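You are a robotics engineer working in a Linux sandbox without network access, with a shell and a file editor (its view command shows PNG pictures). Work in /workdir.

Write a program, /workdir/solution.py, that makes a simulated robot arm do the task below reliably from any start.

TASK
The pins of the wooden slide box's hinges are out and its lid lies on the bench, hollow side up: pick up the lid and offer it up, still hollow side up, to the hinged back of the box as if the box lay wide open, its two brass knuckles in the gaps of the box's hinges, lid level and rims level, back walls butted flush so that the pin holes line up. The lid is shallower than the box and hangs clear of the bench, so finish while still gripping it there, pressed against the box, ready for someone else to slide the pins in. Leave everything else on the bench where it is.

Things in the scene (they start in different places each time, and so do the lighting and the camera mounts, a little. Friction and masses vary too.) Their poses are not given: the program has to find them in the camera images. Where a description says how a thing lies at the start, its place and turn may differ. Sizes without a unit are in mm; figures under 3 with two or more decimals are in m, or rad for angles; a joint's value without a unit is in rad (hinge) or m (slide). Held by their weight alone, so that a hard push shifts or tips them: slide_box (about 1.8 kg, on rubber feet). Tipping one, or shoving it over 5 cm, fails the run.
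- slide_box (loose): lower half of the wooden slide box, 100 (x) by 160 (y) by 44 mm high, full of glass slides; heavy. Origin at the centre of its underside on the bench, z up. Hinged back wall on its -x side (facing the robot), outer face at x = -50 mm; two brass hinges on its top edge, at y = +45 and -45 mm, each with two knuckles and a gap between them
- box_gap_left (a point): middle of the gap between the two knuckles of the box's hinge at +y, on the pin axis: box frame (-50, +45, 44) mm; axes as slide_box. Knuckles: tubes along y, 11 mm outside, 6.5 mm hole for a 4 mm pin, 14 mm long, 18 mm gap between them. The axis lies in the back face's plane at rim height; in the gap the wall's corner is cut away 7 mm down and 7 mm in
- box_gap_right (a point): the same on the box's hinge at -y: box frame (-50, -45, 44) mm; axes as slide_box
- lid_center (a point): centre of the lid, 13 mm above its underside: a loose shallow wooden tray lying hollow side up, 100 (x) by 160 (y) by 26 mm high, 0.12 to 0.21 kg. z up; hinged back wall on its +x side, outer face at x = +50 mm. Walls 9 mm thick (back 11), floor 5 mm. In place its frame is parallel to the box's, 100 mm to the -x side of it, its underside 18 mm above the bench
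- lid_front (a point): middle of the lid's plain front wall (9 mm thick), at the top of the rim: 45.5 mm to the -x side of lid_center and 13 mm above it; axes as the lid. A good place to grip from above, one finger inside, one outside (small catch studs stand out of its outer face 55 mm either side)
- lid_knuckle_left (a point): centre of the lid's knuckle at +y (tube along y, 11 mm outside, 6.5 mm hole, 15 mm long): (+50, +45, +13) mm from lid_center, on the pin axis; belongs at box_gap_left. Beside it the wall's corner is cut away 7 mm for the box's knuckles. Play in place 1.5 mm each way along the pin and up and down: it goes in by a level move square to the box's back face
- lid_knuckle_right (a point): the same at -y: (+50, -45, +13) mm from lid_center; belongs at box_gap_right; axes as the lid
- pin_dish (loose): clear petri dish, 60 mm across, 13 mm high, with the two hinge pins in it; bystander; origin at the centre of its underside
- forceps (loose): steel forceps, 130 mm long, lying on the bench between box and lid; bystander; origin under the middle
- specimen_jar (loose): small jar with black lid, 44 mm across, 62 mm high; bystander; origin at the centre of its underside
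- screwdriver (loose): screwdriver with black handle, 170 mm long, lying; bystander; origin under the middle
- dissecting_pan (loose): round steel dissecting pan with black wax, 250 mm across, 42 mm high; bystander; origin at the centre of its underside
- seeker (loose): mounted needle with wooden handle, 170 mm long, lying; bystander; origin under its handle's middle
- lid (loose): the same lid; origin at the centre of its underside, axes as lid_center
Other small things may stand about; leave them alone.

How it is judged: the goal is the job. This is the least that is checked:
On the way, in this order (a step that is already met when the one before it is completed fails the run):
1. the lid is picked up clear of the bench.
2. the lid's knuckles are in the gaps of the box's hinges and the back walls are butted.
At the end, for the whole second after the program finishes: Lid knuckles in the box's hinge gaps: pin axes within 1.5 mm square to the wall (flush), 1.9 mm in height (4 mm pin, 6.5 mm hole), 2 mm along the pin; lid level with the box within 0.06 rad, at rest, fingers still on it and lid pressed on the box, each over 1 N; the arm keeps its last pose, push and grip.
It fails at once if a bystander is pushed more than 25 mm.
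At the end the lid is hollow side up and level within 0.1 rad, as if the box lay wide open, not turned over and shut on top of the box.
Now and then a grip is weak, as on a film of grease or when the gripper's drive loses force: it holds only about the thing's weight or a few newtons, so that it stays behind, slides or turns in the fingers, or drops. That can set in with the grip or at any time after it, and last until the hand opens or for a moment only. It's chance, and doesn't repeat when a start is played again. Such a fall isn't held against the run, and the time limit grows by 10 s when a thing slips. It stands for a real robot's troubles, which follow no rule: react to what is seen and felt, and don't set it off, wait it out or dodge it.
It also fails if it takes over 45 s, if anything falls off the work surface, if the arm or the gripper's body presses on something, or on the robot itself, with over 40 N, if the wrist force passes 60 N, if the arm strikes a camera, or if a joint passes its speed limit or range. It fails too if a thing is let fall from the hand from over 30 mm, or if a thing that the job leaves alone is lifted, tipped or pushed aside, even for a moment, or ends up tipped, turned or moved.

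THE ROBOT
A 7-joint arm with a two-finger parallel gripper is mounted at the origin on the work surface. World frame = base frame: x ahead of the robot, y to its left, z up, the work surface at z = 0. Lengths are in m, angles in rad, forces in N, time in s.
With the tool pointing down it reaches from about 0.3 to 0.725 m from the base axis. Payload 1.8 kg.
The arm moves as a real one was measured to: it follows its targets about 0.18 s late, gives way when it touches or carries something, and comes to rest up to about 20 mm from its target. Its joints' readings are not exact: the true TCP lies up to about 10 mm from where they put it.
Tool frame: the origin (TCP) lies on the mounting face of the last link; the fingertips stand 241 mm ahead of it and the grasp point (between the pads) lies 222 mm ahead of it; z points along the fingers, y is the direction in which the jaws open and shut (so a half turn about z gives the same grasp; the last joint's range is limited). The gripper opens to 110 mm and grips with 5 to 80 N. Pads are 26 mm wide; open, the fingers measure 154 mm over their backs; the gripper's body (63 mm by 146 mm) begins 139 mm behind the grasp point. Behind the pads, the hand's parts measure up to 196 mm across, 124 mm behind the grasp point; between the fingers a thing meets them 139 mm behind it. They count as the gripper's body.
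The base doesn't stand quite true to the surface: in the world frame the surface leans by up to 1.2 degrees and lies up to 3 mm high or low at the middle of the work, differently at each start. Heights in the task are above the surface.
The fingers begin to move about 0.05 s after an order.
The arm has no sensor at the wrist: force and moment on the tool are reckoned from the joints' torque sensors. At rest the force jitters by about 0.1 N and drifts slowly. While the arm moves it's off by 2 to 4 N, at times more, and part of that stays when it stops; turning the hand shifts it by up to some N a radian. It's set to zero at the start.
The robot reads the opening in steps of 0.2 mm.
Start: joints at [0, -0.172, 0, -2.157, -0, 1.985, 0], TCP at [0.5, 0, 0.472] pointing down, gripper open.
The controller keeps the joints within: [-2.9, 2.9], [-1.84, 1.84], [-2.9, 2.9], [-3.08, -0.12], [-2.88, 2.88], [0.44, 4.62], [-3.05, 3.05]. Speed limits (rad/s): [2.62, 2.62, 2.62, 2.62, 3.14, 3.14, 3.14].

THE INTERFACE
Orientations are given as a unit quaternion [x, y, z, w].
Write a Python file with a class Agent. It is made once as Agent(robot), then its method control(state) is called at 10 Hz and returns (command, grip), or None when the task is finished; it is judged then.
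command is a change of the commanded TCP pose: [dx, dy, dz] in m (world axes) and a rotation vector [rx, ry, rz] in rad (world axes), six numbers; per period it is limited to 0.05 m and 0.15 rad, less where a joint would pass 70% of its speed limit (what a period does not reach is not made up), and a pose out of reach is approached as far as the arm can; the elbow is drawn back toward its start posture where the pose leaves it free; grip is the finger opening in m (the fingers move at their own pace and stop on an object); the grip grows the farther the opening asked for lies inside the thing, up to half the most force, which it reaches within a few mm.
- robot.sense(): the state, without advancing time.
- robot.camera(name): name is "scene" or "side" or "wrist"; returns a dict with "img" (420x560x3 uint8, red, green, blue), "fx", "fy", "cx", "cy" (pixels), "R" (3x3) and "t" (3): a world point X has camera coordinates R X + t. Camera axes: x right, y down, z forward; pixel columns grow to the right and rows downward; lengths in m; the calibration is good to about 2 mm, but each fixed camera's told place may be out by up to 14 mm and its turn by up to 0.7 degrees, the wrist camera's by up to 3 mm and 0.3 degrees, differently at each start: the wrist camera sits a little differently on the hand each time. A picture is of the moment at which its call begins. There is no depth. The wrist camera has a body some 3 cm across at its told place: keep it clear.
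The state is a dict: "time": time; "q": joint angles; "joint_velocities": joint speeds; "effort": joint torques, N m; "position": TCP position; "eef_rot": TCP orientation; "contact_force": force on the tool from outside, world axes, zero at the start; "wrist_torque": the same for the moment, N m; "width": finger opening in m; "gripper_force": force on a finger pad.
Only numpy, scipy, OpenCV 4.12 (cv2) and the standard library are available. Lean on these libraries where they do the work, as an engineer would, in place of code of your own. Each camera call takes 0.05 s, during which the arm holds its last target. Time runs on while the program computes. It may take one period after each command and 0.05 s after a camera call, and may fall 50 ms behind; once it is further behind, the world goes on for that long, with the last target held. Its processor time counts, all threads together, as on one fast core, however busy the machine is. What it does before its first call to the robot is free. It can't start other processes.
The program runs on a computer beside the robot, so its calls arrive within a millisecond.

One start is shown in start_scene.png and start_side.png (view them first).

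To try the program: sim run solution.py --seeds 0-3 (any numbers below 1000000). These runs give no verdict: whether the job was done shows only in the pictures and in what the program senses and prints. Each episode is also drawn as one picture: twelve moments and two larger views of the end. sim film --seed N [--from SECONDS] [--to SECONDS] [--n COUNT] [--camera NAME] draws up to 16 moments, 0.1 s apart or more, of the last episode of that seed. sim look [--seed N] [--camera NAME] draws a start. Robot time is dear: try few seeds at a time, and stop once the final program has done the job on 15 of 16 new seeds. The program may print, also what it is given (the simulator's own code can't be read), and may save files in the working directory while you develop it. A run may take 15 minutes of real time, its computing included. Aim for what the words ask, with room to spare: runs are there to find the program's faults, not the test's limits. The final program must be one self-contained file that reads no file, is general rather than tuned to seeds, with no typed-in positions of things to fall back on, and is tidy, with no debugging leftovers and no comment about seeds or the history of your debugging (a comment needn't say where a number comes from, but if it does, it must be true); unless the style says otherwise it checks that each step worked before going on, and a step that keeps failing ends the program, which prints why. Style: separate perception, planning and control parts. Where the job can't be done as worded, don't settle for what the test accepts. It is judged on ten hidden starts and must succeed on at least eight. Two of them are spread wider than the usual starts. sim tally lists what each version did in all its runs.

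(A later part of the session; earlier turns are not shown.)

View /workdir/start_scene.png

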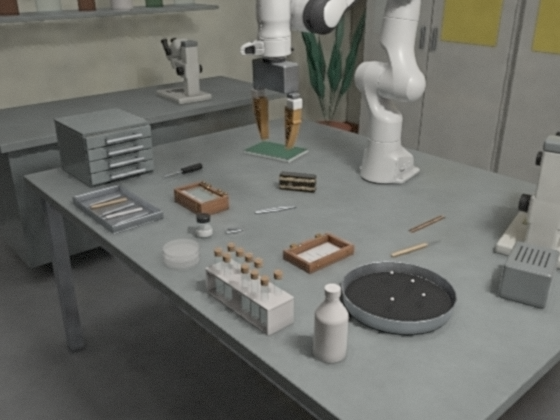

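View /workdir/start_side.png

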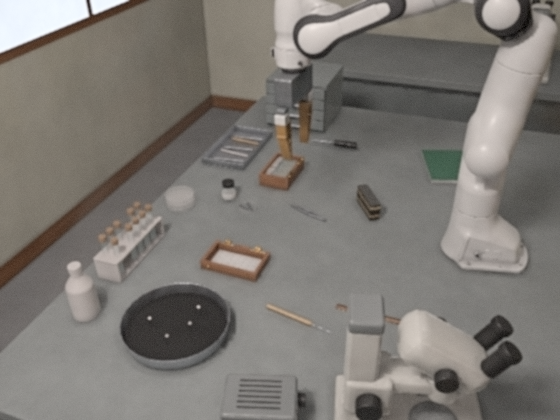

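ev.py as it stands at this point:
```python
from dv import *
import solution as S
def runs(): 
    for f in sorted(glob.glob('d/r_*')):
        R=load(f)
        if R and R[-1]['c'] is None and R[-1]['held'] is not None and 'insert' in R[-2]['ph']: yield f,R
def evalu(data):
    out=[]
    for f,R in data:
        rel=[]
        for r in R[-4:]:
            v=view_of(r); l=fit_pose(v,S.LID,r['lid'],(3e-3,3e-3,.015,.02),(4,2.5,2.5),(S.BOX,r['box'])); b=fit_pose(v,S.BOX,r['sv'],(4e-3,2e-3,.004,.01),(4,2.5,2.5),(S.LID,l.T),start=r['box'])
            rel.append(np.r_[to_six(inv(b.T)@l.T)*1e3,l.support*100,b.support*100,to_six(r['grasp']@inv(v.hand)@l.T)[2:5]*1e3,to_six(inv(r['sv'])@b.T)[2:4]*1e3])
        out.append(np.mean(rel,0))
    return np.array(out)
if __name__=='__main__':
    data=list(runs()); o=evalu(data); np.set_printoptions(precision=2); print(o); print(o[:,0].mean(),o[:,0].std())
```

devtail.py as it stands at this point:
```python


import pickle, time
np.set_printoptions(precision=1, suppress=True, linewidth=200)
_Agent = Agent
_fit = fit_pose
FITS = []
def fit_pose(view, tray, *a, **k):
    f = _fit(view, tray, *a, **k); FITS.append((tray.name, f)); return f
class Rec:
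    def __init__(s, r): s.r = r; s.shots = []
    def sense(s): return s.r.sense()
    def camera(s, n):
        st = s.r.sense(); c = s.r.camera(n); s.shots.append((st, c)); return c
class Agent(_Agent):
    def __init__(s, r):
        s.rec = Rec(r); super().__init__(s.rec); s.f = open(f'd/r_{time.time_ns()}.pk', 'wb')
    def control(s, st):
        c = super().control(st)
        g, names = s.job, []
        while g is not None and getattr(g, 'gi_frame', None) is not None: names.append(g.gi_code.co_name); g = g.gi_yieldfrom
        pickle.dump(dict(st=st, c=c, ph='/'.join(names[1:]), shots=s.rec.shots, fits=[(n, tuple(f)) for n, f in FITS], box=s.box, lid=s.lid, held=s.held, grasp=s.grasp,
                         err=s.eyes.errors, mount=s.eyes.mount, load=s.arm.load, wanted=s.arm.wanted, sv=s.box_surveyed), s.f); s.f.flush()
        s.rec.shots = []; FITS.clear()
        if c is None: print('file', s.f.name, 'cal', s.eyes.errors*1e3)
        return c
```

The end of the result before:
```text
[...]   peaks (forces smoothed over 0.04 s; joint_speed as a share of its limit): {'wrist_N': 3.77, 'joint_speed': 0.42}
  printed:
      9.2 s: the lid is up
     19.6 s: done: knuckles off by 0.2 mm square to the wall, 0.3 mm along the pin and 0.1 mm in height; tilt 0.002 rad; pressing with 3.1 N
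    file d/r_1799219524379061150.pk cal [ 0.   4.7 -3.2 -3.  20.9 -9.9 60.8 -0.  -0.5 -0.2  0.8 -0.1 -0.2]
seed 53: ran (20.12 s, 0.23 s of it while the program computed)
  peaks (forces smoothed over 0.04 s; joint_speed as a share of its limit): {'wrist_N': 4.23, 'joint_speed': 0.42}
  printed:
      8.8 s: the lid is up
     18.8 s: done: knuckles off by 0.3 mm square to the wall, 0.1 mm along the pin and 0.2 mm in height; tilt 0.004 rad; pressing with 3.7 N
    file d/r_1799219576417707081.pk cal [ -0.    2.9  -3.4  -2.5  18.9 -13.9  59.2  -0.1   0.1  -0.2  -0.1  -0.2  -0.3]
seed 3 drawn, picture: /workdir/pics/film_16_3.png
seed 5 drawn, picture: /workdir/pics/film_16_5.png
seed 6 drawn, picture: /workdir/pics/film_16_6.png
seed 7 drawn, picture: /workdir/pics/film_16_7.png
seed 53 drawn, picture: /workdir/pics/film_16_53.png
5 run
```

```bash
cd /workdir; sed -i "s/shots=s.rec.shots,/shots=s.rec.shots[-1:] if (s.held is None and 'pick' not in str(names)) or c is None or int(st['time']*20)%9<3 else [],/" devtail.py; ls -la d; for i in -5 -4 -3 -2; do python3 dv.py $i | tail -1|cut -c1-50; done; python3 ev.py; for f in $(ls -S d/r_* | head -2); do echo $f;  python3 dv.py $f 6.5 25| cut -c1-185; done
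```

```text
total 644204
drwxr-xr-x 2 agent agent     4096 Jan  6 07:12 .
drwxr-xr-x 4 agent agent     4096 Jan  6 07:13 ..
-rw-r--r-- 1 agent agent 14344884 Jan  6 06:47 p2_1799217981147.pk
-rw-r--r-- 1 agent agent 14340686 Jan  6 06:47 p2_1799217981441.pk
-rw-r--r-- 1 agent agent  8599910 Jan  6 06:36 probe_1799217378327.pk
-rw-r--r-- 1 agent agent  8599910 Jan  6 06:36 probe_1799217379207.pk
-rw-r--r-- 1 agent agent 56831237 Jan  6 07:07 r_1799219214977968148.pk
-rw-r--r-- 1 agent agent 56831746 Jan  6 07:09 r_1799219290774819278.pk
-rw-r--r-- 1 agent agent 60390269 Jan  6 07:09 r_1799219290778687273.pk
-rw-r--r-- 1 agent agent 55409279 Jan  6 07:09 r_1799219290873902297.pk
-rw-r--r-- 1 agent agent 61807582 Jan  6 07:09 r_1799219290876524844.pk
-rw-r--r-- 1 agent agent 58250411 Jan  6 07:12 r_1799219524255181877.pk
-rw-r--r-- 1 agent agent 64656062 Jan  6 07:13 r_1799219524379061150.pk
-rw-r--r-- 1 agent agent 67108864 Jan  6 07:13 r_1799219524631880426.pk
-rw-r--r-- 1 agent agent 67108864 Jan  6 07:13 r_1799219524632584976.pk
-rw-r--r-- 1 agent agent 65350051 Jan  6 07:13 r_1799219576417707081.pk
16.94                       l63/0.90 b34/0.83 rel[
19.54                       l60/0.82 b31/0.76 rel[
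24.23 mate/insert           l60/0.86 b38/0.93 rel[
19.71 mate/insert           l62/0.86 b35/0.85 rel[
[[ -0.41  -0.64   0.74   6.58 -12.41  -0.37  92.19  87.8   -0.78   9.92  17.16   1.9    4.47]
 [  0.5   -0.26  -0.19   6.13  -1.9   -0.79  82.03  80.12  -1.53   1.22  22.16   0.69   7.93]
 [ -0.61   0.53  -0.69   6.58  -9.38   1.6   80.3   79.88  -0.6   12.1   12.12  -0.63  -0.29]
 [ -0.33  -0.75  -0.28   5.42  -9.99   3.48  87.89  94.51  -1.85   9.19  22.96   0.51   8.71]
 [ -0.35  -0.38  -0.43   5.62  -6.41   0.46  95.7   87.2   -0.53   6.84  12.22   1.2    2.1 ]
 [  0.59  -0.05  -0.29   1.08  -0.02   1.46  86.43  81.71  -1.87   0.39  18.99  -0.39   4.67]
 [ -0.     0.26  -0.08   0.4    2.1    3.06  80.14  73.17   0.06   6.9   18.73  -0.8   11.84]
 [ -0.24   0.12  -0.07  -1.03   3.46   0.79  96.79  83.54  -0.38   8.16  12.04   1.15   0.94]]
-0.10679531872900307 0.4077665330782224
d/r_1799219524631880426.pk
 6.53 pick_up               l61/0.75 e[-0.2 -2.2 20.6 -3.5 -1.6 -4.4] F[ 2.6 -0.3  0.4]
 6.67 pick_up               l64/0.75 e[-0.2 -1.9 10.1  0.1 -0.8 -3.4] F[ 3.7 -2.2  1.8]
 6.83 pick_up               l65/0.76 e[-0.3 -1.3  2.2  1.7 -0.1 -3.2] F[ 1.6 -1.2  0.3]
 6.97 pick_up                e[-0.5 -1.4 -1.   0.7  0.8 -2.9] F[ 1.3  0.6 -0.9]
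 7.08 pick_up                e[-0.1 -1.2 -0.8 -0.2 -0.  -1.8] F[ 0.9 -0.6 -0.2]
 7.17 pick_up                e[ 0.2 -0.9 -0.6 -0.7 -0.9 -1.2] F[ 1.3 -1.7 -1.2]
 7.28 carry/move_lid        l60/0.80 l58/0.77 rel[   7.7  460.6  -16.2   -4.5    4.1 1435.2] held[-0.9 -0.1  0.7  4.3  4.9  0.8] box[-0.  0.  0. -0. -0.  0.] F[ 1.3 -1.7 -1.2] g40
 7.47 carry/move_lid        l59/0.79 rel[   7.8  460.6  -16.2   -4.7    2.8 1434.8] held[-0.9 -0.1  0.7  3.4  4.1  0.4] box[-0.  0.  0. -0. -0.  0.] F[ 0.9 -1.4 -1.8] g40
 7.62 carry/move_lid        l58/0.78 rel[   8.8  460.7  -14.3   -4.1   13.4 1434.2] held[-0.9 -0.3 -0.6 11.  11.  -0.1] box[-0.  0.  0. -0. -0.  0.] F[ 1.3 -1.2 -3.5] g40
 7.78 let_go/put_down       l56/0.75 rel[  10.1  461.6    2.3   -6.2   -2.2 1432.5] held[-0.5 -0.6 -5.  68.2 35.9 -4.6] box[-0.  0.  0. -0. -0.  0.] F[ 1.2  1.2 -3.4] g40
 7.92 let_go/put_down        rel[   9.9  461.6   15.2   -6.4   -5.2 1431.8] held[-0.5 -0.6 -5.  68.2 35.9 -4.6] box[-0.  0.  0. -0. -0.  0.] F[ 0.1 -0.2 -1.6] g40
 8.03 let_go/put_down        rel[  10.5  462.1   25.7   -8.6  -11.7 1432. ] held[-0.5 -0.6 -5.  68.2 35.9 -4.6] box[-0.  0.  0. -0. -0.  0.] F[1.6 0.  0.8] g40
 8.12 let_go/put_down        rel[  10.3  462.6   27.8   -9.2  -15.  1432.4] held[-0.5 -0.6 -5.  68.2 35.9 -4.6] box[-0.  0.  0. -0. -0.  0.] F[ 0.   1.4 -0.4] g40
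 8.22 let_go/put_down        rel[   8.3  462.1   22.9   -8.1  -12.7 1432.8] held[-0.5 -0.6 -5.  68.2 35.9 -4.6] box[-0.  0.  0. -0. -0.  0.] F[ 1.8 -1.8 -0.7] g40
 8.32 let_go/put_down        rel[   7.   461.5   14.4   -6.5   -9.  1432.7] held[-0.5 -0.6 -5.  68.2 35.9 -4.6] box[-0.  0.  0. -0. -0.  0.] F[ 2.2 -0.2  0.4] g40
 8.43 let_go/put_down        rel[   6.6  460.9    5.2   -5.4   -5.4 1432.2] held[-0.5 -0.6 -5.  68.2 35.9 -4.6] box[-0.  0.  0. -0. -0.  0.] F[ 0.8 -0.7 -1.1] g40
 8.53 let_go/put_down        rel[   6.7  460.5   -2.8   -5.    -2.9 1431.8] held[-0.5 -0.6 -5.  68.2 35.9 -4.6] box[-0.  0.  0. -0. -0.  0.] F[ 2.4 -1.  -0.5] g40
 8.62 let_go/put_down        rel[   6.9  460.4   -9.3   -4.9   -1.9 1431.7] held[-0.5 -0.6 -5.  68.2 35.9 -4.6] box[-0.  0.  0. -0. -0.  0.] F[ 0.8 -1.2  0.3] g40
 8.72 let_go/put_down        rel[   7.8  460.8  -13.    -4.9   -3.6 1431.7] held[-0.5 -0.6 -5.  68.2 35.9 -4.6] box[-0.  0.  0. -0. -0.  0.] F[ 1.3 -0.8  0.9] g40
 8.82 let_go/put_down        rel[   8.8  461.3  -13.6   -5.3   -5.5 1431.7] held[-0.5 -0.6 -5.  68.2 35.9 -4.6] box[-0.  0.  0. -0. -0.  0.] F[-0.3 -1.3  2. ] g40
 8.93 let_go/put_down        rel[   9.8  461.7  -12.7   -5.9   -7.5 1431.6] held[-0.5 -0.6 -5.  68.2 35.9 -4.6] box[-0.  0.  0. -0. -0.  0.] F[ 0.8 -1.9  0.4] g40
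 9.03 let_go/put_down        rel[  10.3  462.   -12.2   -6.3   -8.5 1431.6] held[-0.5 -0.6 -5.  68.2 35.9 -4.6] box[-0.  0.  0. -0. -0.  0.] F[ 0.4 -1.6  0.1] g40
 9.12 let_go/put_down        rel[  10.3  462.   -12.2   -6.4   -8.5 1431.7] held[-0.5 -0.6 -5.  68.2 35.9 -4.6] box[-0.  0.  0. -0. -0.  0.] F[ 0.7 -1.   0.1] g40
 9.22 let_go/put_down        rel[  10.3  462.   -12.2   -6.6   -8.4 1431.8] held[-0.5 -0.6 -5.  68.2 35.9 -4.6] box[-0.  0.  0. -0. -0.  0.] F[ 0.9 -1.   0.3] g40
 9.32 let_go/put_down        rel[  10.3  462.   -12.3   -7.    -8.3 1432. ] held[-0.5 -0.6 -5.  68.2 35.9 -4.6] box[-0.  0.  0. -0. -0.  0.] F[ 1.  -1.1  0.9] g40
 9.43 let_go/put_down        rel[  10.3  462.   -12.3   -7.3   -8.2 1432.1] held[-0.5 -0.6 -5.  68.2 35.9 -4.6] box[-0.  0.  0. -0. -0.  0.] F[ 1.  -1.2  1. ] g40
 9.53 let_go/put_down        rel[  10.3  462.   -12.3   -7.4   -8.1 1432.1] held[-0.5 -0.6 -5.  68.2 35.9 -4.6] box[-0.  0.  0. -0. -0.  0.] F[ 1.  -1.3  1. ] g40
 9.62 let_go/put_down        rel[  10.3  462.   -12.3   -7.4   -8.1 1432.2] held[-0.5 -0.6 -5.  68.2 35.9 -4.6] box[-0.  0.  0. -0. -0.  0.] F[ 1.  -1.2  1.1] g40
 9.72 let_go/put_down        rel[  10.3  462.   -12.3   -7.4   -8.1 1432.2] held[-0.5 -0.6 -5.  68.2 35.9 -4.6] box[-0.  0.  0. -0. -0.  0.] F[ 1.1 -1.1  1. ] g40
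 9.82 let_go/put_down        rel[  10.3  462.   -12.3   -7.4   -8.1 1432.2] held[-0.5 -0.6 -5.  68.2 35.9 -4.6] box[-0.  0.  0. -0. -0.  0.] F[ 1.  -1.   1.1] g40
 9.93 let_go/put_down        rel[  10.3  462.   -12.3   -7.4   -8.1 1432.2] held[-0.5 -0.6 -5.  68.2 35.9 -4.6] box[-0.  0.  0. -0. -0.  0.] F[ 1.1 -1.1  1.1] g40
10.03 let_go/put_down        rel[  10.3  462.   -12.3   -7.4   -8.1 1432.2] held[-0.5 -0.6 -5.  68.2 35.9 -4.6] box[-0.  0.  0. -0. -0.  0.] F[ 1.2 -1.2  1. ] g40
10.12 let_go/put_down        rel[  10.3  462.   -12.3   -7.4   -8.1 1432.2] held[-0.5 -0.6 -5.  68.2 35.9 -4.6] box[-0.  0.  0. -0. -0.  0.] F[ 1.2 -1.2  0.9] g40
10.22 let_go/put_down        rel[  10.3  462.   -12.4   -7.4   -8.  1432.2] held[-0.5 -0.6 -5.  68.2 35.9 -4.6] box[-0.  0.  0. -0. -0.  0.] F[ 1.3 -1.2  0.9] g40
10.32 let_go/put_down        rel[  10.3  462.   -12.4   -7.4   -8.  1432.2] held[-0.5 -0.6 -5.  68.2 35.9 -4.6] box[-0.  0.  0. -0. -0.  0.] F[ 1.4 -1.2  0.8] g40
10.43 let_go/put_down        rel[  10.3  462.   -12.4   -7.4   -8.  1432.2] held[-0.5 -0.6 -5.  68.2 35.9 -4.6] box[-0.  0.  0. -0. -0.  0.] F[ 1.3 -1.1  0.9] g40
10.53 let_go/put_down        rel[  10.3  462.   -12.4   -7.4   -8.  1432.2] held[-0.5 -0.6 -5.  68.2 35.9 -4.6] box[-0.  0.  0. -0. -0.  0.] F[ 1.3 -1.1  0.8] g40
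10.62 let_go/put_down        rel[  10.3  462.   -12.4   -7.4   -8.  1432.2] held[-0.5 -0.6 -5.  68.2 35.9 -4.6] box[-0.  0.  0. -0. -0.  0.] F[ 1.3 -1.   0.7] g40
10.72 let_go/put_down        rel[  10.3  462.   -12.4   -7.4   -8.  1432.2] held[-0.5 -0.6 -5.  68.2 35.9 -4.6] box[-0.  0.  0. -0. -0.  0.] F[ 1.4 -1.2  0.8] g40
10.82 let_go                 e[ 2.7 -0.8  3.7 -1.4 -8.8 -4.5] F[ 1.2 -1.2  1. ]
10.93 let_go                 e[ 2.6 -0.8  3.7 -1.4 -8.7 -4.6] F[ 1.  -1.3  0.9]
11.03 let_go                 e[ 2.4 -0.8  3.3 -1.5 -7.9 -4.6] F[ 1.4 -1.4  0.9]
11.12 let_go/move            e[ 1.6 -0.9 -5.8 -1.7 -5.4 -4.1] F[ 2.  -0.9 -1.3]
11.22 let_go/move            e[  0.7  -0.8 -22.7  -1.7  -2.5  -3.1] F[ 3.1 -1.4 -0.8]
11.32 let_go/move            e[  0.3  -0.6 -41.9  -1.7   0.1  -1.8] F[ 3.7 -1.5 -2.1]
11.43 let_go/move            e[  0.1  -0.6 -53.5  -2.6   3.9  -0.9] F[ 1.6  0.4 -1.8]
11.53 let_go/move            e[  1.1  -0.6 -49.5  -3.8   6.   -0.5] F[ 1.   1.1 -3.4]
11.62 let_go/move            e[  3.1  -0.6 -31.   -4.3   3.7  -0.9] F[ 0.9  0.  -0.5]
11.72 inspect_lid/move       e[  7.5  -7.9 -15.5  -3.7  -3.1  -1.8] F[-0.2 -0.7  0.7]
11.82 inspect_lid/move       e[ 12.8 -21.9  -9.8  -1.6 -10.7  -2.1] F[ 0.1 -0.7  1. ]
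11.93 inspect_lid/move       e[ 17.9 -38.1 -13.8   0.3 -13.6  -0.9] F[ 2.9 -1.1 -0.9]
12.03 inspect_lid/move       e[ 18.4 -43.  -17.8   0.4 -11.2  -2.5] F[ 2.9 -2.7 -0.3]
12.12 inspect_lid/move       e[ 13.5 -34.5 -16.8  -1.2  -5.5  -2.9] F[ 2.4 -2.4 -0.7]
12.22 inspect_lid/move       e[  7.3 -18.1 -10.7  -2.1  -1.4  -1.1] F[ 2.5  0.  -0.7]
12.32 inspect_lid/move       e[ 3.  -4.1 -3.9 -1.3 -2.2  1.2] F[ 1.4 -0.8 -0. ]
12.43 pick_up/move          l78/0.80 l57/0.59 e[-1.1  8.4  5.5 -1.1 -5.   1.8] F[ 2.5 -0.6  0.1]
12.62 pick_up/move           e[-5.6 20.2 16.7 -3.  -6.   0.4] F[ 1.  -1.5  1.2]
12.72 pick_up/move           e[-11.1  33.3  28.   -5.9  -5.5  -0.6] F[0.8 0.6 1.3]
12.82 pick_up/move           e[-14.3  41.   34.5  -8.2  -7.1   0.6] F[0.1 0.8 1.3]
12.93 pick_up/move           e[-13.1  37.1  31.5  -8.5  -8.1   0.7] F[2.2 0.9 0.5]
13.03 pick_up/move           e[-8.4 22.7 20.2 -6.7 -6.9 -1.2] F[ 1.7  0.3 -1.3]
13.12 pick_up/move           e[-3.7  7.5  8.2 -5.8 -4.  -4.1] F[ 1.8 -3.4 -1. ]
13.22 pick_up               l60/0.72 e[-0.9 -2.5  8.  -6.4 -0.6 -6.2] F[ 2.3 -2.3  0.1]
13.38 pick_up               l60/0.73 e[-0.1 -5.1 14.4 -6.5  1.3 -6.1] F[ 2.8 -1.3 -1.1]
13.53 pick_up               l61/0.74 e[ 1.1 -4.4 23.6 -4.8 -1.8 -5.3] F[ 1.5 -1.2 -1.4]
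13.68 pick_up               l57/0.70 e[ 1.4 -4.5 27.2 -3.4 -3.4 -5.1] F[ 1.2 -1.8  0.9]
13.82 pick_up               l58/0.72 e[ 0.8 -4.7 26.3 -4.5 -4.9 -5.8] F[ 2.1  0.5 -0.6]
13.97 pick_up               l60/0.74 e[ 0.4 -4.8 22.  -6.1 -3.  -6.1] F[ 0.6 -1.3  2.6]
14.12 pick_up               l59/0.73 e[ 0.3 -4.8 11.7 -4.4 -2.1 -5.7] F[ 1.2 -0.5  0.5]
14.28 pick_up               l61/0.75 e[ 0.7 -4.9  3.3 -2.9 -0.9 -4.9] F[ 2.5 -0.6 -0.8]
14.43 pick_up               l64/0.79 e[ 0.4 -4.8 -0.8 -5.8  1.2 -5.1] F[ 1.  -1.1 -0.5]
14.57 pick_up               l65/0.80 e[ 0.9 -4.  -0.6 -4.3 -0.2 -3.8] F[ 0.3 -0.2 -0.6]
14.72 pick_up               l63/0.78 e[ 1.  -3.4 -0.5 -4.4 -1.9 -2.9] F[ 0.3 -0.9 -0.2]
14.88 pick_up               l61/0.75 e[ 1.3 -3.   0.2 -4.  -2.8 -2.9] F[ 0.2 -0.3  2.1]
15.03 pick_up               l59/0.73 e[ 1.3 -2.5  0.3 -3.8 -4.9 -2.3] F[-0.4 -0.9  2.3]
15.18 pick_up               l68/0.81 e[ 1.2 -2.2  0.5 -3.2 -3.8 -1.1] F[-0.6 -0.6  1.3]
15.32 pick_up               l68/0.81 e[ 1.3 -1.7  0.6 -2.3 -3.  -0.6] F[-0.4 -0.5  0.5]
15.47 pick_up               l69/0.82 e[ 1.4 -1.3  0.7 -2.  -3.2 -0.2] F[-0.2 -0.4 -0. ]
15.62 pick_up                e[ 1.3 -0.9  0.7 -1.7 -3.1  0.2] F[ 0.2 -0.4 -0. ]
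15.72 pick_up                e[ 1.1 -0.7  0.7 -1.3 -2.7 -0.1] F[ 0.1 -1.7  1.1]
15.82 pick_up                e[ 1.1 -0.6  0.7 -1.3 -2.7 -0.1] F[ 0.  -1.6  1.3]
15.93 carry/move_lid        l57/0.78 l58/0.79 rel[   9.4  460.1  -16.7   -5.2   -4.1 1432. ] held[-0.7  1.7 -1.   0.6  0.4  1.7] box[-0.  0.  0. -0. -0.  0.] F[ 0.2 -1.5  1.4] g40
16.12 carry/move_lid        l57/0.78 rel[   9.4  460.1  -16.7   -5.    -3.3 1432.3] held[-0.7  1.7 -1.   1.3  0.8  2. ] box[-0.  0.  0. -0. -0.  0.] F[ 0.1 -1.5  1.3] g40
16.27 carry/move_lid        l54/0.74 rel[   9.7  460.3  -15.    -6.1   10.4 1432. ] held[-0.7  1.5 -1.7  7.4 10.3  1.6] box[-0.  0.  0. -0. -0.  0.] F[ 1.9  0.  -2.9] g40
16.43 carry/move_lid        l54/0.74 rel[  10.3  460.7   -5.7   -6.9   21.4 1430.8] held[-0.7  1.3 -2.8  9.6 16.4  0.2] box[-0.  0.  0. -0. -0.  0.] F[ 3.8 -1.  -2.4] g40
16.57 carry/move_lid        l56/0.77 rel[  12.   461.9   13.    -4.9   22.7 1429.8] held[-0.7  1.3 -3.1 12.9 18.8  0.7] box[-0.  0.  0. -0. -0.  0.] F[ 3.2  2.  -1.2] g40
16.73 carry/move_lid        l55/0.75 l54/0.74 rel[  11.9  463.3   40.3   -3.    16.3 1428.8] held[-0.7  1.2 -3.2 16.7 23.3  1. ] box[-0.  0.  0. -0. -0.  0.] F[ 1.8 -0.2 -1.2] g40
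16.93 carry/move_lid        l55/0.75 rel[  11.9  464.2   53.7   -2.9    6.  1429.3] held[-0.7  1.2 -3.1 16.9 23.   1.6] box[-0.  0.  0. -0. -0.  0.] F[ 2.  -0.4  0.1] g40
17.07 carry/move_lid        l55/0.75 rel[   6.1  459.8   54.8    0.     7.5 1422.4] held[-0.7  1.2 -3.2 17.2 24.6  1.5] box[-0.  0.  0. -0. -0.  0.] F[ 0.8  0.6 -1. ] g40
17.23 carry/move_lid        l56/0.77 rel[  -3.4  443.3   50.2    0.4   13.2 1392.8] held[-0.7  1.2 -3.3 16.3 26.2  0.8] box[-0.  0.  0. -0. -0.  0.] F[ 3.3  1.6 -3.5] g40
17.38 carry/move_lid        l55/0.75 rel[ -15.8  417.    47.6    0.7   16.5 1346.8] held[-0.7  1.2 -3.4 15.4 26.3  0.4] box[-0.  0.  0. -0. -0.  0.] F[ 2.9 -1.6 -2.2] g40
17.52 carry/move_lid        l54/0.74 l54/0.74 rel[ -35.9  380.4   49.2    3.    16.3 1285.5] held[-0.6  1.2 -3.5 14.7 27.8 -0.2] box[-0.  0.  0. -0. -0.  0.] F[ 2.1 -1.9 -0.6] g40
17.73 carry/move_lid        l54/0.74 rel[ -49.   360.1   51.5    5.9   12.  1254.8] held[-0.7  1.1 -3.3 17.8 24.6  0.7] box[-0.  0.  0. -0. -0.  0.] F[ 2.7 -1.  -0.8] g40
17.88 carry/move_lid        l54/0.73 rel[ -50.7  339.2   52.8    5.6   11.5 1174.4] held[-0.7  1.1 -3.2 20.7 24.7  1. ] box[-0.  0.  0. -0. -0.  0.] F[ 3.2  0.4 -0.7] g40
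18.02 carry/move_lid        l56/0.77 rel[ -46.4  305.4   52.3    0.6   11.2 1051.9] held[-0.7  1.1 -3.1 18.5 24.5  0.9] box[-0.  0.  0. -0. -0.  0.] F[ 2.3  0.7 -1.6] g40
18.18 carry/move_lid        l58/0.79 rel[-41.8 264.6  51.5  -3.3  12.9 914.5] held[-0.7  1.2 -3.2 16.8 25.1  0.6] box[-0.  0.  0. -0. -0.  0.] F[ 1.9 -0.3 -1. ] g40
18.32 carry/move_lid        l62/0.84 rel[-38.5 223.9  51.8  -3.2  13.5 774.6] held[-0.8  1.1 -3.  17.9 24.4  0.3] box[-0.  0.  0. -0. -0.  0.] F[ 3.3 -0.3 -1.6] g40
18.48 carry/move_lid        l62/0.84 rel[-35.9 184.5  52.4  -4.9  14.3 634.8] held[-0.7  1.2 -3.  17.6 26.  -0.2] box[-0.  0.  0. -0. -0.  0.] F[ 4.2 -1.8 -3.2] g40
18.62 carry/move_lid        l60/0.85 rel[-33.9 144.8  53.   -6.   13.3 495.1] held[-0.8  1.2 -2.9 16.9 26.3 -0.4] box[-0.  0.  0. -0. -0.  0.] F[ 4.1 -1.5 -1.2] g40
18.77 carry/move_lid        l63/0.88 rel[-33.7 104.9  53.   -6.5  12.8 355.6] held[-0.8  1.2 -2.8 16.7 28.  -0.2] box[-0.  0.  0. -0. -0.  0.] F[ 4.8 -1.1 -1.4] g40
18.93 carry/move_lid        l60/0.86 rel[-34.   68.2  53.1  -7.6  12.  228.1] held[-0.8  1.2 -2.8 14.7 29.1 -0.8] box[-0.  0.  0. -0. -0.  0.] F[ 5.2 -2.3  0.3] g40
< truncated lines 133-163 >
...1 -0.1 -2.3  4.4  0.1 -4.2] F[ 5.8 -4.1 -1.2] g40
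23.93 mate/insert           l61/0.87 b35/0.80 rel[-3.3 -0.1  0.2 -1.2 -3.9  2.8] held[-0.8  1.2 -2.8 15.1 27.8 -0.9] box[ 0.1 -0.1 -2.3  3.8  0.5 -4.1] F[ 5.6 -4.  -1.5] g40
24.07 mate/insert           l59/0.84 b37/0.90 rel[-2.2  0.   0.3 -0.8 -3.3  3.8] held[-0.9  1.2 -2.8 15.5 27.7 -0.8] box[ 0.1 -0.  -2.3  3.9  0.5 -4.8] F[ 4.7 -4.8 -2. ] g40
24.23 mate/insert           l60/0.86 b38/0.93 rel[-1.   0.1  0.2  0.3 -2.9  4.3] held[-0.9  1.2 -2.8 15.8 27.6 -0.6] box[ 0.1 -0.  -2.2  3.2  0.6 -5.4] F[ 4.5 -3.8 -0.9] g40
d/r_1799219524632584976.pk
 6.51 pick_up/move           e[-7.6  3.2  2.6 -9.7 -0.3  4.2] F[-5.1  2.  -1.1]
 6.61 pick_up               l67/0.78 e[-2.9  0.9  4.  -8.   1.3  4.8] F[-2.4  0.1 -0.5]
 6.76 pick_up               l68/0.79 e[-0.3 -0.2 13.1 -5.1 -0.6  4.5] F[-3.6  0.7 -1. ]
 6.91 pick_up               l67/0.78 e[ 0.5 -0.1 23.4 -2.7 -3.7  4.1] F[-4.5  1.1 -0.1]
 7.06 pick_up               l65/0.76 e[ 0.1  0.2 27.5 -0.9 -4.1  4.4] F[-5.8  0.4  1.1]
 7.21 pick_up               l70/0.82 e[-0.5  0.5 26.2  1.  -4.7  0.1] F[-4.5 -0.7  1.6]
 7.36 pick_up               l68/0.81 e[-0.8  1.1 20.2  2.1 -4.7 -2.6] F[-4.4 -0.7  1.6]
 7.51 pick_up               l74/0.88 e[-0.9  1.3  9.7  1.8 -1.6 -2.5] F[-4.  -0.3  1. ]
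 7.66 pick_up               l72/0.86 e[-1.1  1.3  1.8  0.9  0.8 -1. ] F[-3.1  0.6  1.7]
 7.81 pick_up                e[-0.9  1.6 -1.3  0.7  1.2  0.4] F[-3.6  1.2 -0. ]
 7.91 pick_up                e[-0.3  2.1 -1.2  1.9  0.1  1. ] F[-5.2  0.7 -0.2]
 8.01 pick_up                e[-0.1  2.5 -1.3  3.6 -0.6  0.7] F[-4.6  0.7  1.5]
 8.11 carry/move_lid        l64/0.85 l65/0.87 rel[ 173.1 -492.1  -17.     1.2   24.9 2192.1] held[-0.5  0.1  1.3  9.   9.1 -0. ] box[ 0.  0.  0.  0. -0. -0.] F[-4.5  0.2  1.4] g40
 8.31 carry/move_lid        l62/0.83 rel[ 172.8 -492.6  -17.    -1.    25.5 2193.1] held[-0.5  0.2  1.5  6.1  9.3  0.2] box[ 0.  0.  0.  0. -0. -0.] F[-4.3  0.2 -1.1] g40
 8.46 carry/move_lid        l62/0.83 rel[ 174.9 -492.2  -14.5   -6.9   23.  2193.1] held[-0.4  0.2  1.1  7.8 12.9  0.6] box[ 0.  0.  0.  0. -0. -0.] F[-6.1  0.  -3.3] g40
 8.61 carry/move_lid        l64/0.85 rel[ 176.2 -492.2   -3.8   -6.7   16.2 2191.5] held[-0.4  0.2  0.9  8.  13.6  0.9] box[ 0.  0.  0.  0. -0. -0.] F[-4.7  1.8 -3.3] g40
 8.76 carry/move_lid        l64/0.85 rel[ 177.1 -492.5   15.4   -6.    10.3 2189.4] held[-0.4  0.2  0.7  8.3 14.3  0.9] box[ 0.  0.  0.  0. -0. -0.] F[-3.6 -0.3 -2. ] g40
 8.91 carry/move_lid        l63/0.84 l62/0.83 rel[ 177.5 -492.7   42.1   -9.1    3.6 2186.7] held[-0.4  0.2  0.6  8.6 15.8  0.4] box[ 0.  0.  0.  0. -0. -0.] F[-5.   0.3 -2.5] g40
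 9.11 carry/move_lid        l63/0.84 rel[ 177.1 -492.7   53.1   -7.2   -2.3 2185.9] held[-0.5  0.2  0.7  8.1 12.8  0.6] box[ 0.  0.  0.  0. -0. -0.] F[-3.4 -0.8 -3.6] g40
 9.26 carry/move_lid        l63/0.84 rel[ 173.7 -489.3   53.2   -4.5   -3.8 2171.8] held[-0.5  0.2  0.7  8.8 11.6  0.9] box[ 0.  0.  0.  0. -0. -0.] F[-1.2 -1.9 -0.9] g40
 9.41 carry/move_lid        l63/0.84 rel[ 163.2 -478.1   48.9   -3.1   -3.3 2138.8] held[-0.4  0.2  0.6  8.8 14.1  0.7] box[ 0.  0.  0.  0. -0. -0.] F[-2.  -0.5 -2.6] g40
 9.56 carry/move_lid        l64/0.85 rel[ 146.8 -458.9   47.     1.2    0.9 2096.1] held[-0.4  0.2  0.6  8.7 13.7  0.8] box[ 0.  0.  0.  0. -0. -0.] F[-2.2 -1.8 -1.5] g40
 9.71 carry/move_lid        l64/0.85 rel[ 125.3 -434.1   48.4    7.1    4.2 2046.7] held[-0.5  0.3  0.8  8.6 11.5  0.7] box[ 0.  0.  0.  0. -0. -0.] F[-3.9  0.5 -2. ] g40
 9.86 carry/move_lid        l66/0.88 rel[ 100.4 -408.3   50.2   10.7    7.6 1994.4] held[-0.5  0.2  0.9  9.3 11.2  0.7] box[ 0.  0.  0.  0. -0. -0.] F[-2.7  2.1 -1.6] g40
10.01 carry/move_lid        l64/0.85 l65/0.87 rel[  68.1 -377.9   51.5   15.8    9.  1932.9] held[-0.6  0.2  0.9 11.   8.7  1.1] box[ 0.  0.  0.  0. -0. -0.] F[-2.8  0.8 -0.2] g40
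10.21 carry/move_lid        l66/0.88 rel[  49.2 -361.    52.    15.6    7.7 1900.4] held[-0.7  0.2  1.  11.3  7.9  1.2] box[ 0.  0.  0.  0. -0. -0.] F[-3.3 -1.  -1. ] g40
10.36 carry/move_lid        l69/0.92 rel[  43.6 -344.2   51.7   14.     9.9 1811.4] held[-0.7  0.2  0.9 12.2  8.   1.1] box[ 0.  0.  0.  0. -0. -0.] F[-3.  -1.5 -1. ] g40
10.51 carry/move_lid        l66/0.88 rel[  41.3 -315.6   50.6   15.3   15.8 1687.3] held[-0.7  0.2  0.9 13.   8.7  1. ] box[ 0.  0.  0.  0. -0. -0.] F[-1.4 -0.7 -2.7] g40
10.66 carry/move_lid        l68/0.91 rel[  37.1 -282.3   49.8   16.6   23.3 1556.5] held[-0.7  0.2  1.  13.7  6.6  1.6] box[ 0.  0.  0.  0. -0. -0.] F[-3.1  0.5 -0.7] g40
10.81 carry/move_lid        l68/0.91 rel[  32.2 -251.8   49.8   11.    28.4 1420.9] held[-0.7  0.2  0.9 13.5  7.8  1.4] box[ 0.  0.  0.  0. -0. -0.] F[ 1.4 -1.3 -3. ] g40
10.96 carry/move_lid        l69/0.92 rel[  27.3 -223.3   50.4    8.3   28.8 1279.5] held[-0.7  0.2  0.8 13.   9.2  1.4] box[ 0.  0.  0.  0. -0. -0.] F[ 0.9  0.8 -2. ] g40
11.11 carry/move_lid        l67/0.89 rel[  22.7 -196.6   50.7    3.5   28.2 1138.7] held[-0.7  0.1  0.7 12.9  9.8  1.5] box[ 0.  0.  0.  0. -0. -0.] F[-0.  -0.9 -0.8] g40
11.26 carry/move_lid        l68/0.91 rel[  18.2 -171.2   50.9   -3.5   25.9  998.3] held[-0.7  0.2  0.7 11.8 11.2  1.7] box[ 0.  0.  0.  0. -0. -0.] F[ 2.5 -1.1 -3.1] g40
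11.41 carry/move_lid        l61/0.82 rel[  11.8 -147.    50.9   -8.3   26.7  857.7] held[-0.7  0.2  0.6  8.9 11.9  1.7] box[ 0.  0.  0.  0. -0. -0.] F[ 2.2 -3.8 -0.5] g40
11.56 carry/move_lid        l61/0.84 rel[   4.  -125.2   50.   -12.1   26.3  717.2] held[-0.7  0.2  0.4  9.7 11.9  2.1] box[ 0.  0.  0.  0. -0. -0.] F[ 0.8 -2.9 -2.7] g40
11.71 carry/move_lid        l57/0.79 rel[  -1.9 -104.8   50.7  -18.6   22.6  577.7] held[-0.8  0.1  0.4 11.1 11.2  2.5] box[ 0.  0.  0.  0. -0. -0.] F[ 2.9 -3.1 -0.9] g40
11.86 carry/move_lid        l60/0.85 rel[ -6.2 -82.4  52.9 -22.5  18.5 441.2] held[-0.7  0.1  0.3 10.8 14.2  2.3] box[ 0.  0.  0.  0. -0. -0.] F[ 1.3 -7.3 -2.1] g40
12.01 carry/move_lid        l62/0.87 rel[-14.4 -57.9  53.7 -14.7  13.7 307.8] held[-0.7  0.   0.4 10.3 12.5  2.1] box[ 0.  0.  0.  0. -0. -0.] F[ 2.  -2.6 -1.4] g40
12.16 carry/move_lid        l60/0.85 rel[-20.8 -38.8  54.7 -24.2   4.4 197.8] held[-0.8  0.   0.4  9.5 12.1  2.3] box[ 0.  0.  0.  0. -0. -0.] F[ 2.3 -5.2 -2.8] g40
12.31 carry/move_lid        l61/0.86 rel[-23.8 -25.6  55.5 -29.9  -3.3 109.1] held[-0.8  0.   0.4  7.9 12.5  2. ] box[ 0.  0.  0.  0. -0. -0.] F[-0.4 -4.7 -1.3] g40
12.46 carry/move_lid        l60/0.85 rel[-25.9 -15.7  54.7 -23.7  -2.4  50.3] held[-0.7 -0.   0.4  8.3 12.3  2. ] box[ 0.  0.  0.  0. -0. -0.] F[ 2.2 -6.4 -0.1] g40
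12.61 carry/move_lid        l60/0.85 rel[-28.4  -8.6  52.8 -14.9   2.2  25.5] held[-0.8 -0.1  0.4  8.4 11.6  2.2] box[ 0.  0.  0.  0. -0. -0.] F[ 4.  -6.7 -1.8] g40
12.76 carry/move_lid        l60/0.85 b36/0.80 rel[-28.5  -7.9  50.3 -12.4   5.6  15.1] held[-0.8 -0.1  0.4  8.7 11.2  2.3] box[-0.8  0.8  1.3  2.4 -0.2  0.5] F[ 2.9 -7.6 -2.9] g40
13.01 carry/move_lid        l61/0.86 b41/0.91 rel[-28.1  -8.1  50.2 -11.1   5.5  12.1] held[-0.8 -0.1  0.4  8.7 11.3  2.1] box[-0.9  0.8  1.5  1.6 -0.2  2.2] F[ 1.8 -6.1 -2.8] g40
13.16 carry/move_lid        l59/0.83 b40/0.89 rel[-24.3  -8.9  49.6 -13.8  -1.4  15.1] held[-0.8 -0.1  0.4  9.  11.2  2.5] box[-0.9  0.8  1.5  2.6 -0.2  0.2] F[ 2.4 -5.8 -1.5] g40
13.31 carry/move_lid        l59/0.83 b35/0.90 rel[-17.3  -9.9  45.3 -13.7  -6.3  16.2] held[-0.8 -0.1  0.5  8.5 10.9  2.4] box[-1.   0.9  1.6  1.3  0.5  0.2] F[ 1.9 -7.6 -2.9] g40
13.46 carry/move_lid        l59/0.83 b27/0.79 rel[-13.3 -10.   39.2  -8.7   1.   13.9] held[-0.8 -0.1  0.5  9.5 11.2  2.3] box[-0.9  0.9  1.6  0.4  0.8  0.1] F[ 2.7 -6.4 -2.2] g40
13.61 carry/move_lid        l57/0.80 b31/0.91 rel[-12.6  -8.8  36.4  -7.3   8.1  12.8] held[-0.7 -0.1  0.4  9.1 12.1  2.3] box[-1.   0.8  1.5  0.5  0.6  0.6] F[ 1.8 -8.1 -1.2] g40
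13.76 carry/move_lid        l60/0.85 b31/0.91 rel[-12.6  -7.3  36.6  -7.7   6.9  14.8] held[-0.8 -0.1  0.4  8.6 12.   2.3] box[-1.   0.8  1.5  0.8  0.9 -0.9] F[ 2.4 -7.7 -1. ] g40
13.91 mate/line_up          l60/0.85 b34/0.97 rel[-13.2  -6.2  37.2  -8.2   5.9  16.7] held[-0.8 -0.1  0.5  8.4 10.7  2.3] box[-0.9  0.8  1.3  1.3 -0.2 -2.1] F[ 2.3 -8.4 -1.5] g40
14.11 mate/line_up          l59/0.83 b33/0.94 rel[-13.1  -6.4  37.3  -8.    6.6  16.5] held[-0.8 -0.1  0.5  8.7 10.9  2.2] box[-0.9  0.8  1.3  1.4 -0.7 -2.7] F[ 1.9 -7.9 -2. ] g40
14.26 mate/line_up          l58/0.82 b29/0.88 rel[-11.9  -6.5  35.5  -9.1   3.2  15.6] held[-0.8 -0.1  0.5  8.4 10.9  2.2] box[-0.9  0.8  1.2  0.7 -0.5 -2.5] F[ 1.8 -6.8 -2.3] g40
14.41 mate/line_up          l61/0.86 b27/0.75 rel[-10.9  -6.8  27.7  -8.6  -1.3  13.2] held[-0.8 -0.1  0.5  9.4 10.7  2. ] box[-1.1  0.7  1.4  0.5  0.3 -1.3] F[ 1.3 -5.2  1.2] g40
14.56 mate/line_up          l62/0.87 b34/0.81 rel[-11.8  -8.4  16.  -11.2  -1.7  10.6] held[-0.8 -0.1  0.5  9.5  9.2  2.2] box[-1.2  0.5  1.3  1.3 -0.   0.6] F[ 1.3 -6.1 -0.3] g40
14.71 mate/line_up          l62/0.87 b36/0.86 rel[-12.6  -8.9   5.  -11.9   0.9  10.9] held[-0.8 -0.1  0.5  9.8  9.9  2.1] box[-1.2  0.5  1.3  1.3  0.7  0.5] F[ 2.3 -7.6 -1.7] g40
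14.86 mate/line_up          l63/0.89 b30/0.75 rel[-13.5  -8.4  -1.5 -10.6   6.    9.3] held[-0.8 -0.1  0.5  9.6  9.4  2.2] box[-1.3  0.4  1.3  1.1  0.9  1.9] F[ 0.4 -5.5  0.5] g40
15.01 mate/line_up          l61/0.86 b31/0.78 rel[-13.1  -8.   -2.1 -10.7   5.6   9.3] held[-0.8 -0.1  0.5  9.4  9.1  2.3] box[-1.4  0.3  1.3  0.8  0.8  2.1] F[ 2.3 -5.9 -1.1] g40
15.16 mate/line_up          l63/0.89 b32/0.80 rel[-12.4  -7.1  -1.4 -10.6   3.5   9.9] held[-0.8 -0.1  0.5  9.3  8.9  2.4] box[-1.4  0.3  1.3  0.8  0.8  2.4] F[ 2.4 -6.  -0.8] g40
15.31 mate/line_up          l62/0.87 b31/0.78 rel[-12.3  -7.   -1.3 -10.9   2.8   9.9] held[-0.8 -0.1  0.5  9.3  8.6  2.4] box[-1.3  0.3  1.2  0.9  0.8  1.8] F[ 3.1 -6.9 -0.7] g40
15.46 mate/line_up          l62/0.87 b37/0.93 rel[-12.8  -7.1  -1.7 -10.8   5.7   6.8] held[-0.8 -0.1  0.5  9.4  9.6  2.2] box[-1.2  0.3  1.2  1.4  0.3  1.6] F[ 3.7 -6.  -1.1] g40
15.61 mate/line_up          l61/0.86 b34/0.85 rel[-13.1  -6.3  -1.6  -9.8   5.3   4.3] held[-0.8 -0.1  0.6  9.   9.   2.3] box[-1.3  0.2  1.2  1.1  0.3  2.6] F[ 2.6 -6.2 -1.5] g40
15.76 mate/line_up          l63/0.89 b30/0.75 rel[-13.   -4.6  -1.3  -7.2   1.7   6.5] held[-0.8 -0.1  0.6  9.3  8.   2.5] box[-1.3  0.2  1.3  0.7  0.7  2. ] F[ 2.3 -3.6 -2.4] g40
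15.91 mate/line_up          l64/0.90 b31/0.78 rel[-13.4  -3.9  -1.5  -6.4   2.4   4.2] held[-0.8 -0.1  0.5  9.4  8.9  2.3] box[-1.3  0.1  1.3  1.   1.2  2.9] F[ 4.2 -5.4 -3.2] g40
16.06 mate/line_up          l63/0.89 b32/0.80 rel[-13.4  -3.9  -1.6  -4.5   3.9   1.9] held[-0.8 -0.1  0.5  9.8 10.   2.1] box[-1.4  0.1  1.4 -0.2  1.3  2.8] F[ 2.9 -6.1 -3.1] g40
16.21 mate/line_up          l62/0.87 b30/0.75 rel[-13.2  -4.   -1.4  -5.7   3.6   1. ] held[-0.8 -0.1  0.6  9.5  9.6  2. ] box[-1.3  0.1  1.3  0.4  0.5  2.9] F[ 2.5 -6.7 -2. ] g40
16.36 mate/line_up          l62/0.87 b31/0.78 rel[-13.1  -3.7  -1.   -6.8   2.5   1.1] held[-0.8 -0.1  0.5  9.5  9.5  2.1] box[-1.2  0.1  1.2  1.   0.3  3.8] F[ 1.6 -6.7 -1.2] g40
16.51 mate/line_up          l61/0.86 b31/0.78 rel[-13.4  -3.   -0.6  -6.9   1.2   4.7] held[-0.8 -0.1  0.5  9.3  9.1  2.3] box[-1.2  0.1  1.3  1.2  0.3  1. ] F[ 3.2 -6.8 -2. ] g40
16.66 mate/line_up          l61/0.86 b31/0.78 rel[-13.7  -2.2  -0.2  -5.4   0.9   2.6] held[-0.8 -0.1  0.5  9.3  9.5  2.1] box[-1.2  0.1  1.2  0.9  0.4  2.4] F[ 3.8 -6.5 -2.6] g40
16.81 mate/line_up          l62/0.87 b29/0.72 rel[-14.   -1.5  -0.3  -4.4   0.9  -0.5] held[-0.8 -0.1  0.5  8.9  9.1  2.2] box[-1.2  0.   1.2  1.5  0.2  3.3] F[ 2.7 -8.8 -2.3] g40
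16.96 mate/line_up          l61/0.86 b36/0.90 rel[-14.1  -1.1  -0.3  -3.2   0.3  -0.9] held[-0.8 -0.1  0.5  8.7  9.   2.2] box[-1.1  0.   1.2  1.1  0.4  2.7] F[ 2.3 -8.  -2.3] g40
17.11 mate/line_up          l63/0.89 b29/0.72 rel[-14.1  -0.5  -0.3  -2.6   2.1   3.4] held[-0.8 -0.1  0.5  8.7  9.3  2.1] box[-1.1  0.   1.1  1.6 -0.5  2.2] F[ 2.9 -7.1 -2. ] g40
17.26 mate/line_up          l63/0.89 b32/0.80 rel[-13.6  -0.4  -0.4  -0.7   0.4   5.5] held[-0.8 -0.1  0.5  8.4  8.3  2.3] box[-1.2  0.   1.2  0.1  0.3  2.2] F[ 2.2 -6.5 -2.4] g40
17.41 mate/insert           l62/0.87 b32/0.80 rel[-13.1  -0.5  -0.4  -0.9  -1.1   6.4] held[-0.8 -0.1  0.5  8.7  8.7  2.3] box[-1.2  0.   1.3  0.2  0.8  1.3] F[ 2.7 -5.7 -2.1] g40
17.61 mate/insert           l63/0.89 b33/0.82 rel[-13.2  -0.4  -0.5  -0.7  -1.    6.6] held[-0.8 -0.1  0.5  8.8  9.   2.2] box[-1.2 -0.   1.3 -0.4  0.6  1.6] F[ 1.9 -5.7 -3.1] g40
17.76 mate/insert           l61/0.86 b30/0.75 rel[-12.9  -0.2  -0.   -0.3  -0.2   4.3] held[-0.8 -0.1  0.6  8.9  9.3  2.2] box[-1.1 -0.   1.2  0.3 -0.   1.7] F[ 1.2 -5.8 -2.4] g40
17.91 mate/insert           l62/0.87 b29/0.72 rel[-11.7   0.    0.8   0.6  -2.    2.8] held[-0.8 -0.1  0.5  8.7  9.   2.2] box[-1.1 -0.   1.2  0.1 -0.3  1.9] F[ 2.6 -5.7 -1.9] g40
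18.06 mate/insert           l62/0.87 b28/0.70 rel[-10.3  -0.2   1.2   1.1  -2.8   0.2] held[-0.8 -0.1  0.6  9.   9.4  2.1] box[-1.1 -0.1  1.2  0.2 -0.3  2.7] F[ 0.7 -6.6 -2.9] g40
18.21 mate/insert           l61/0.86 b31/0.78 rel[-9.1 -0.4  0.9  0.5 -3.4 -0.2] held[-0.8 -0.1  0.6  9.   9.5  2.1] box[-1.1 -0.1  1.2  0.5  0.2  2.8] F[ 1.4 -5.2 -1.2] g40
18.36 mate/insert           l62/0.86 b28/0.70 rel[-7.6 -0.4  0.1  0.  -3.   1. ] held[-0.8 -0.1  0.6  9.6 10.2  1.9] box[-1.2 -0.1  1.3  1.1  1.   2.7] F[ 0.3 -6.9 -0.7] g40
18.51 mate/insert           l62/0.87 b32/0.74 rel[-6.1 -0.3 -0.3 -0.5 -2.6  1. ] held[-0.8 -0.1  0.5  9.1 10.9  1.8] box[-1.1 -0.1  1.3  1.1  1.4  3. ] F[ 1.2 -6.3 -0.9] g40
18.66 mate/insert           l61/0.86 b31/0.72 rel[-4.7 -0.  -0.2  1.1 -2.   1.2] held[-0.8 -0.1  0.5  9.4 10.6  1.8] box[-1.1 -0.1  1.2  0.6  0.9  2.2] F[ 0.6 -6.2 -1.7] g40
18.81 mate/insert           l61/0.86 b37/0.84 rel[-3.3  0.2  0.1  0.2 -2.4  1.6] held[-0.8 -0.1  0.5  8.6 10.4  1.8] box[-1.1 -0.1  1.2  1.4  1.1  1.7] F[ 1.5 -7.7 -1.9] g40
18.96 mate/insert           l61/0.86 b36/0.88 rel[-2.   0.   0.5 -0.1 -3.4  1.7] held[-0.8 -0.1  0.5  8.7  9.8  2. ] box[-1.1 -0.1  1.2  1.3  1.1  1.7] F[ 1.1 -6.7 -1.4] g40
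19.11 mate/insert           l63/0.89 b32/0.78 rel[-1.  -0.1  0.4  1.  -2.8  0.8] held[-0.8 -0.1  0.5  8.7 10.1  1.9] box[-1.1 -0.1  1.3  0.7  1.4  1.7] F[ 2.2 -6.  -1.8] g40
19.26 mate/insert           l63/0.89 b35/0.85 rel[-0.3 -0.4  0.1  0.8 -2.   1. ] held[-0.8 -0.1  0.6  9.7  9.4  2.3] box[-1.  -0.1  1.3  1.6  1.7  1.3] F[ 2.1 -5.1 -1.2] g40
19.41 mate/insert           l62/0.87 b35/0.85 rel[-0.2 -0.3 -0.1 -1.9 -0.8  1.3] held[-0.8 -0.1  0.6  8.8  9.5  1.8] box[-0.9 -0.1  1.3  1.7  1.7  1.5] F[ 1.5 -5.3 -0.2] g40
19.56 mate/insert           l60/0.85 b32/0.78 rel[-0.1 -0.2 -0.  -5.7  2.3  2.1] held[-0.8 -0.1  0.5  6.8 12.2  0.9] box[-0.9 -0.1  1.3  2.4  1.5  0. ] F[-0.1 -6.  -0.6] g40
19.71 mate/insert           l62/0.86 b35/0.85 rel[-0.1 -0.3 -0.1 -3.4  4.2  1.6] held[-0.8 -0.2  0.7  7.8 12.7  0.2] box[-0.9 -0.1  1.4  2.3  1.4  0. ] F[-0.7 -6.7  0.3] g40
```

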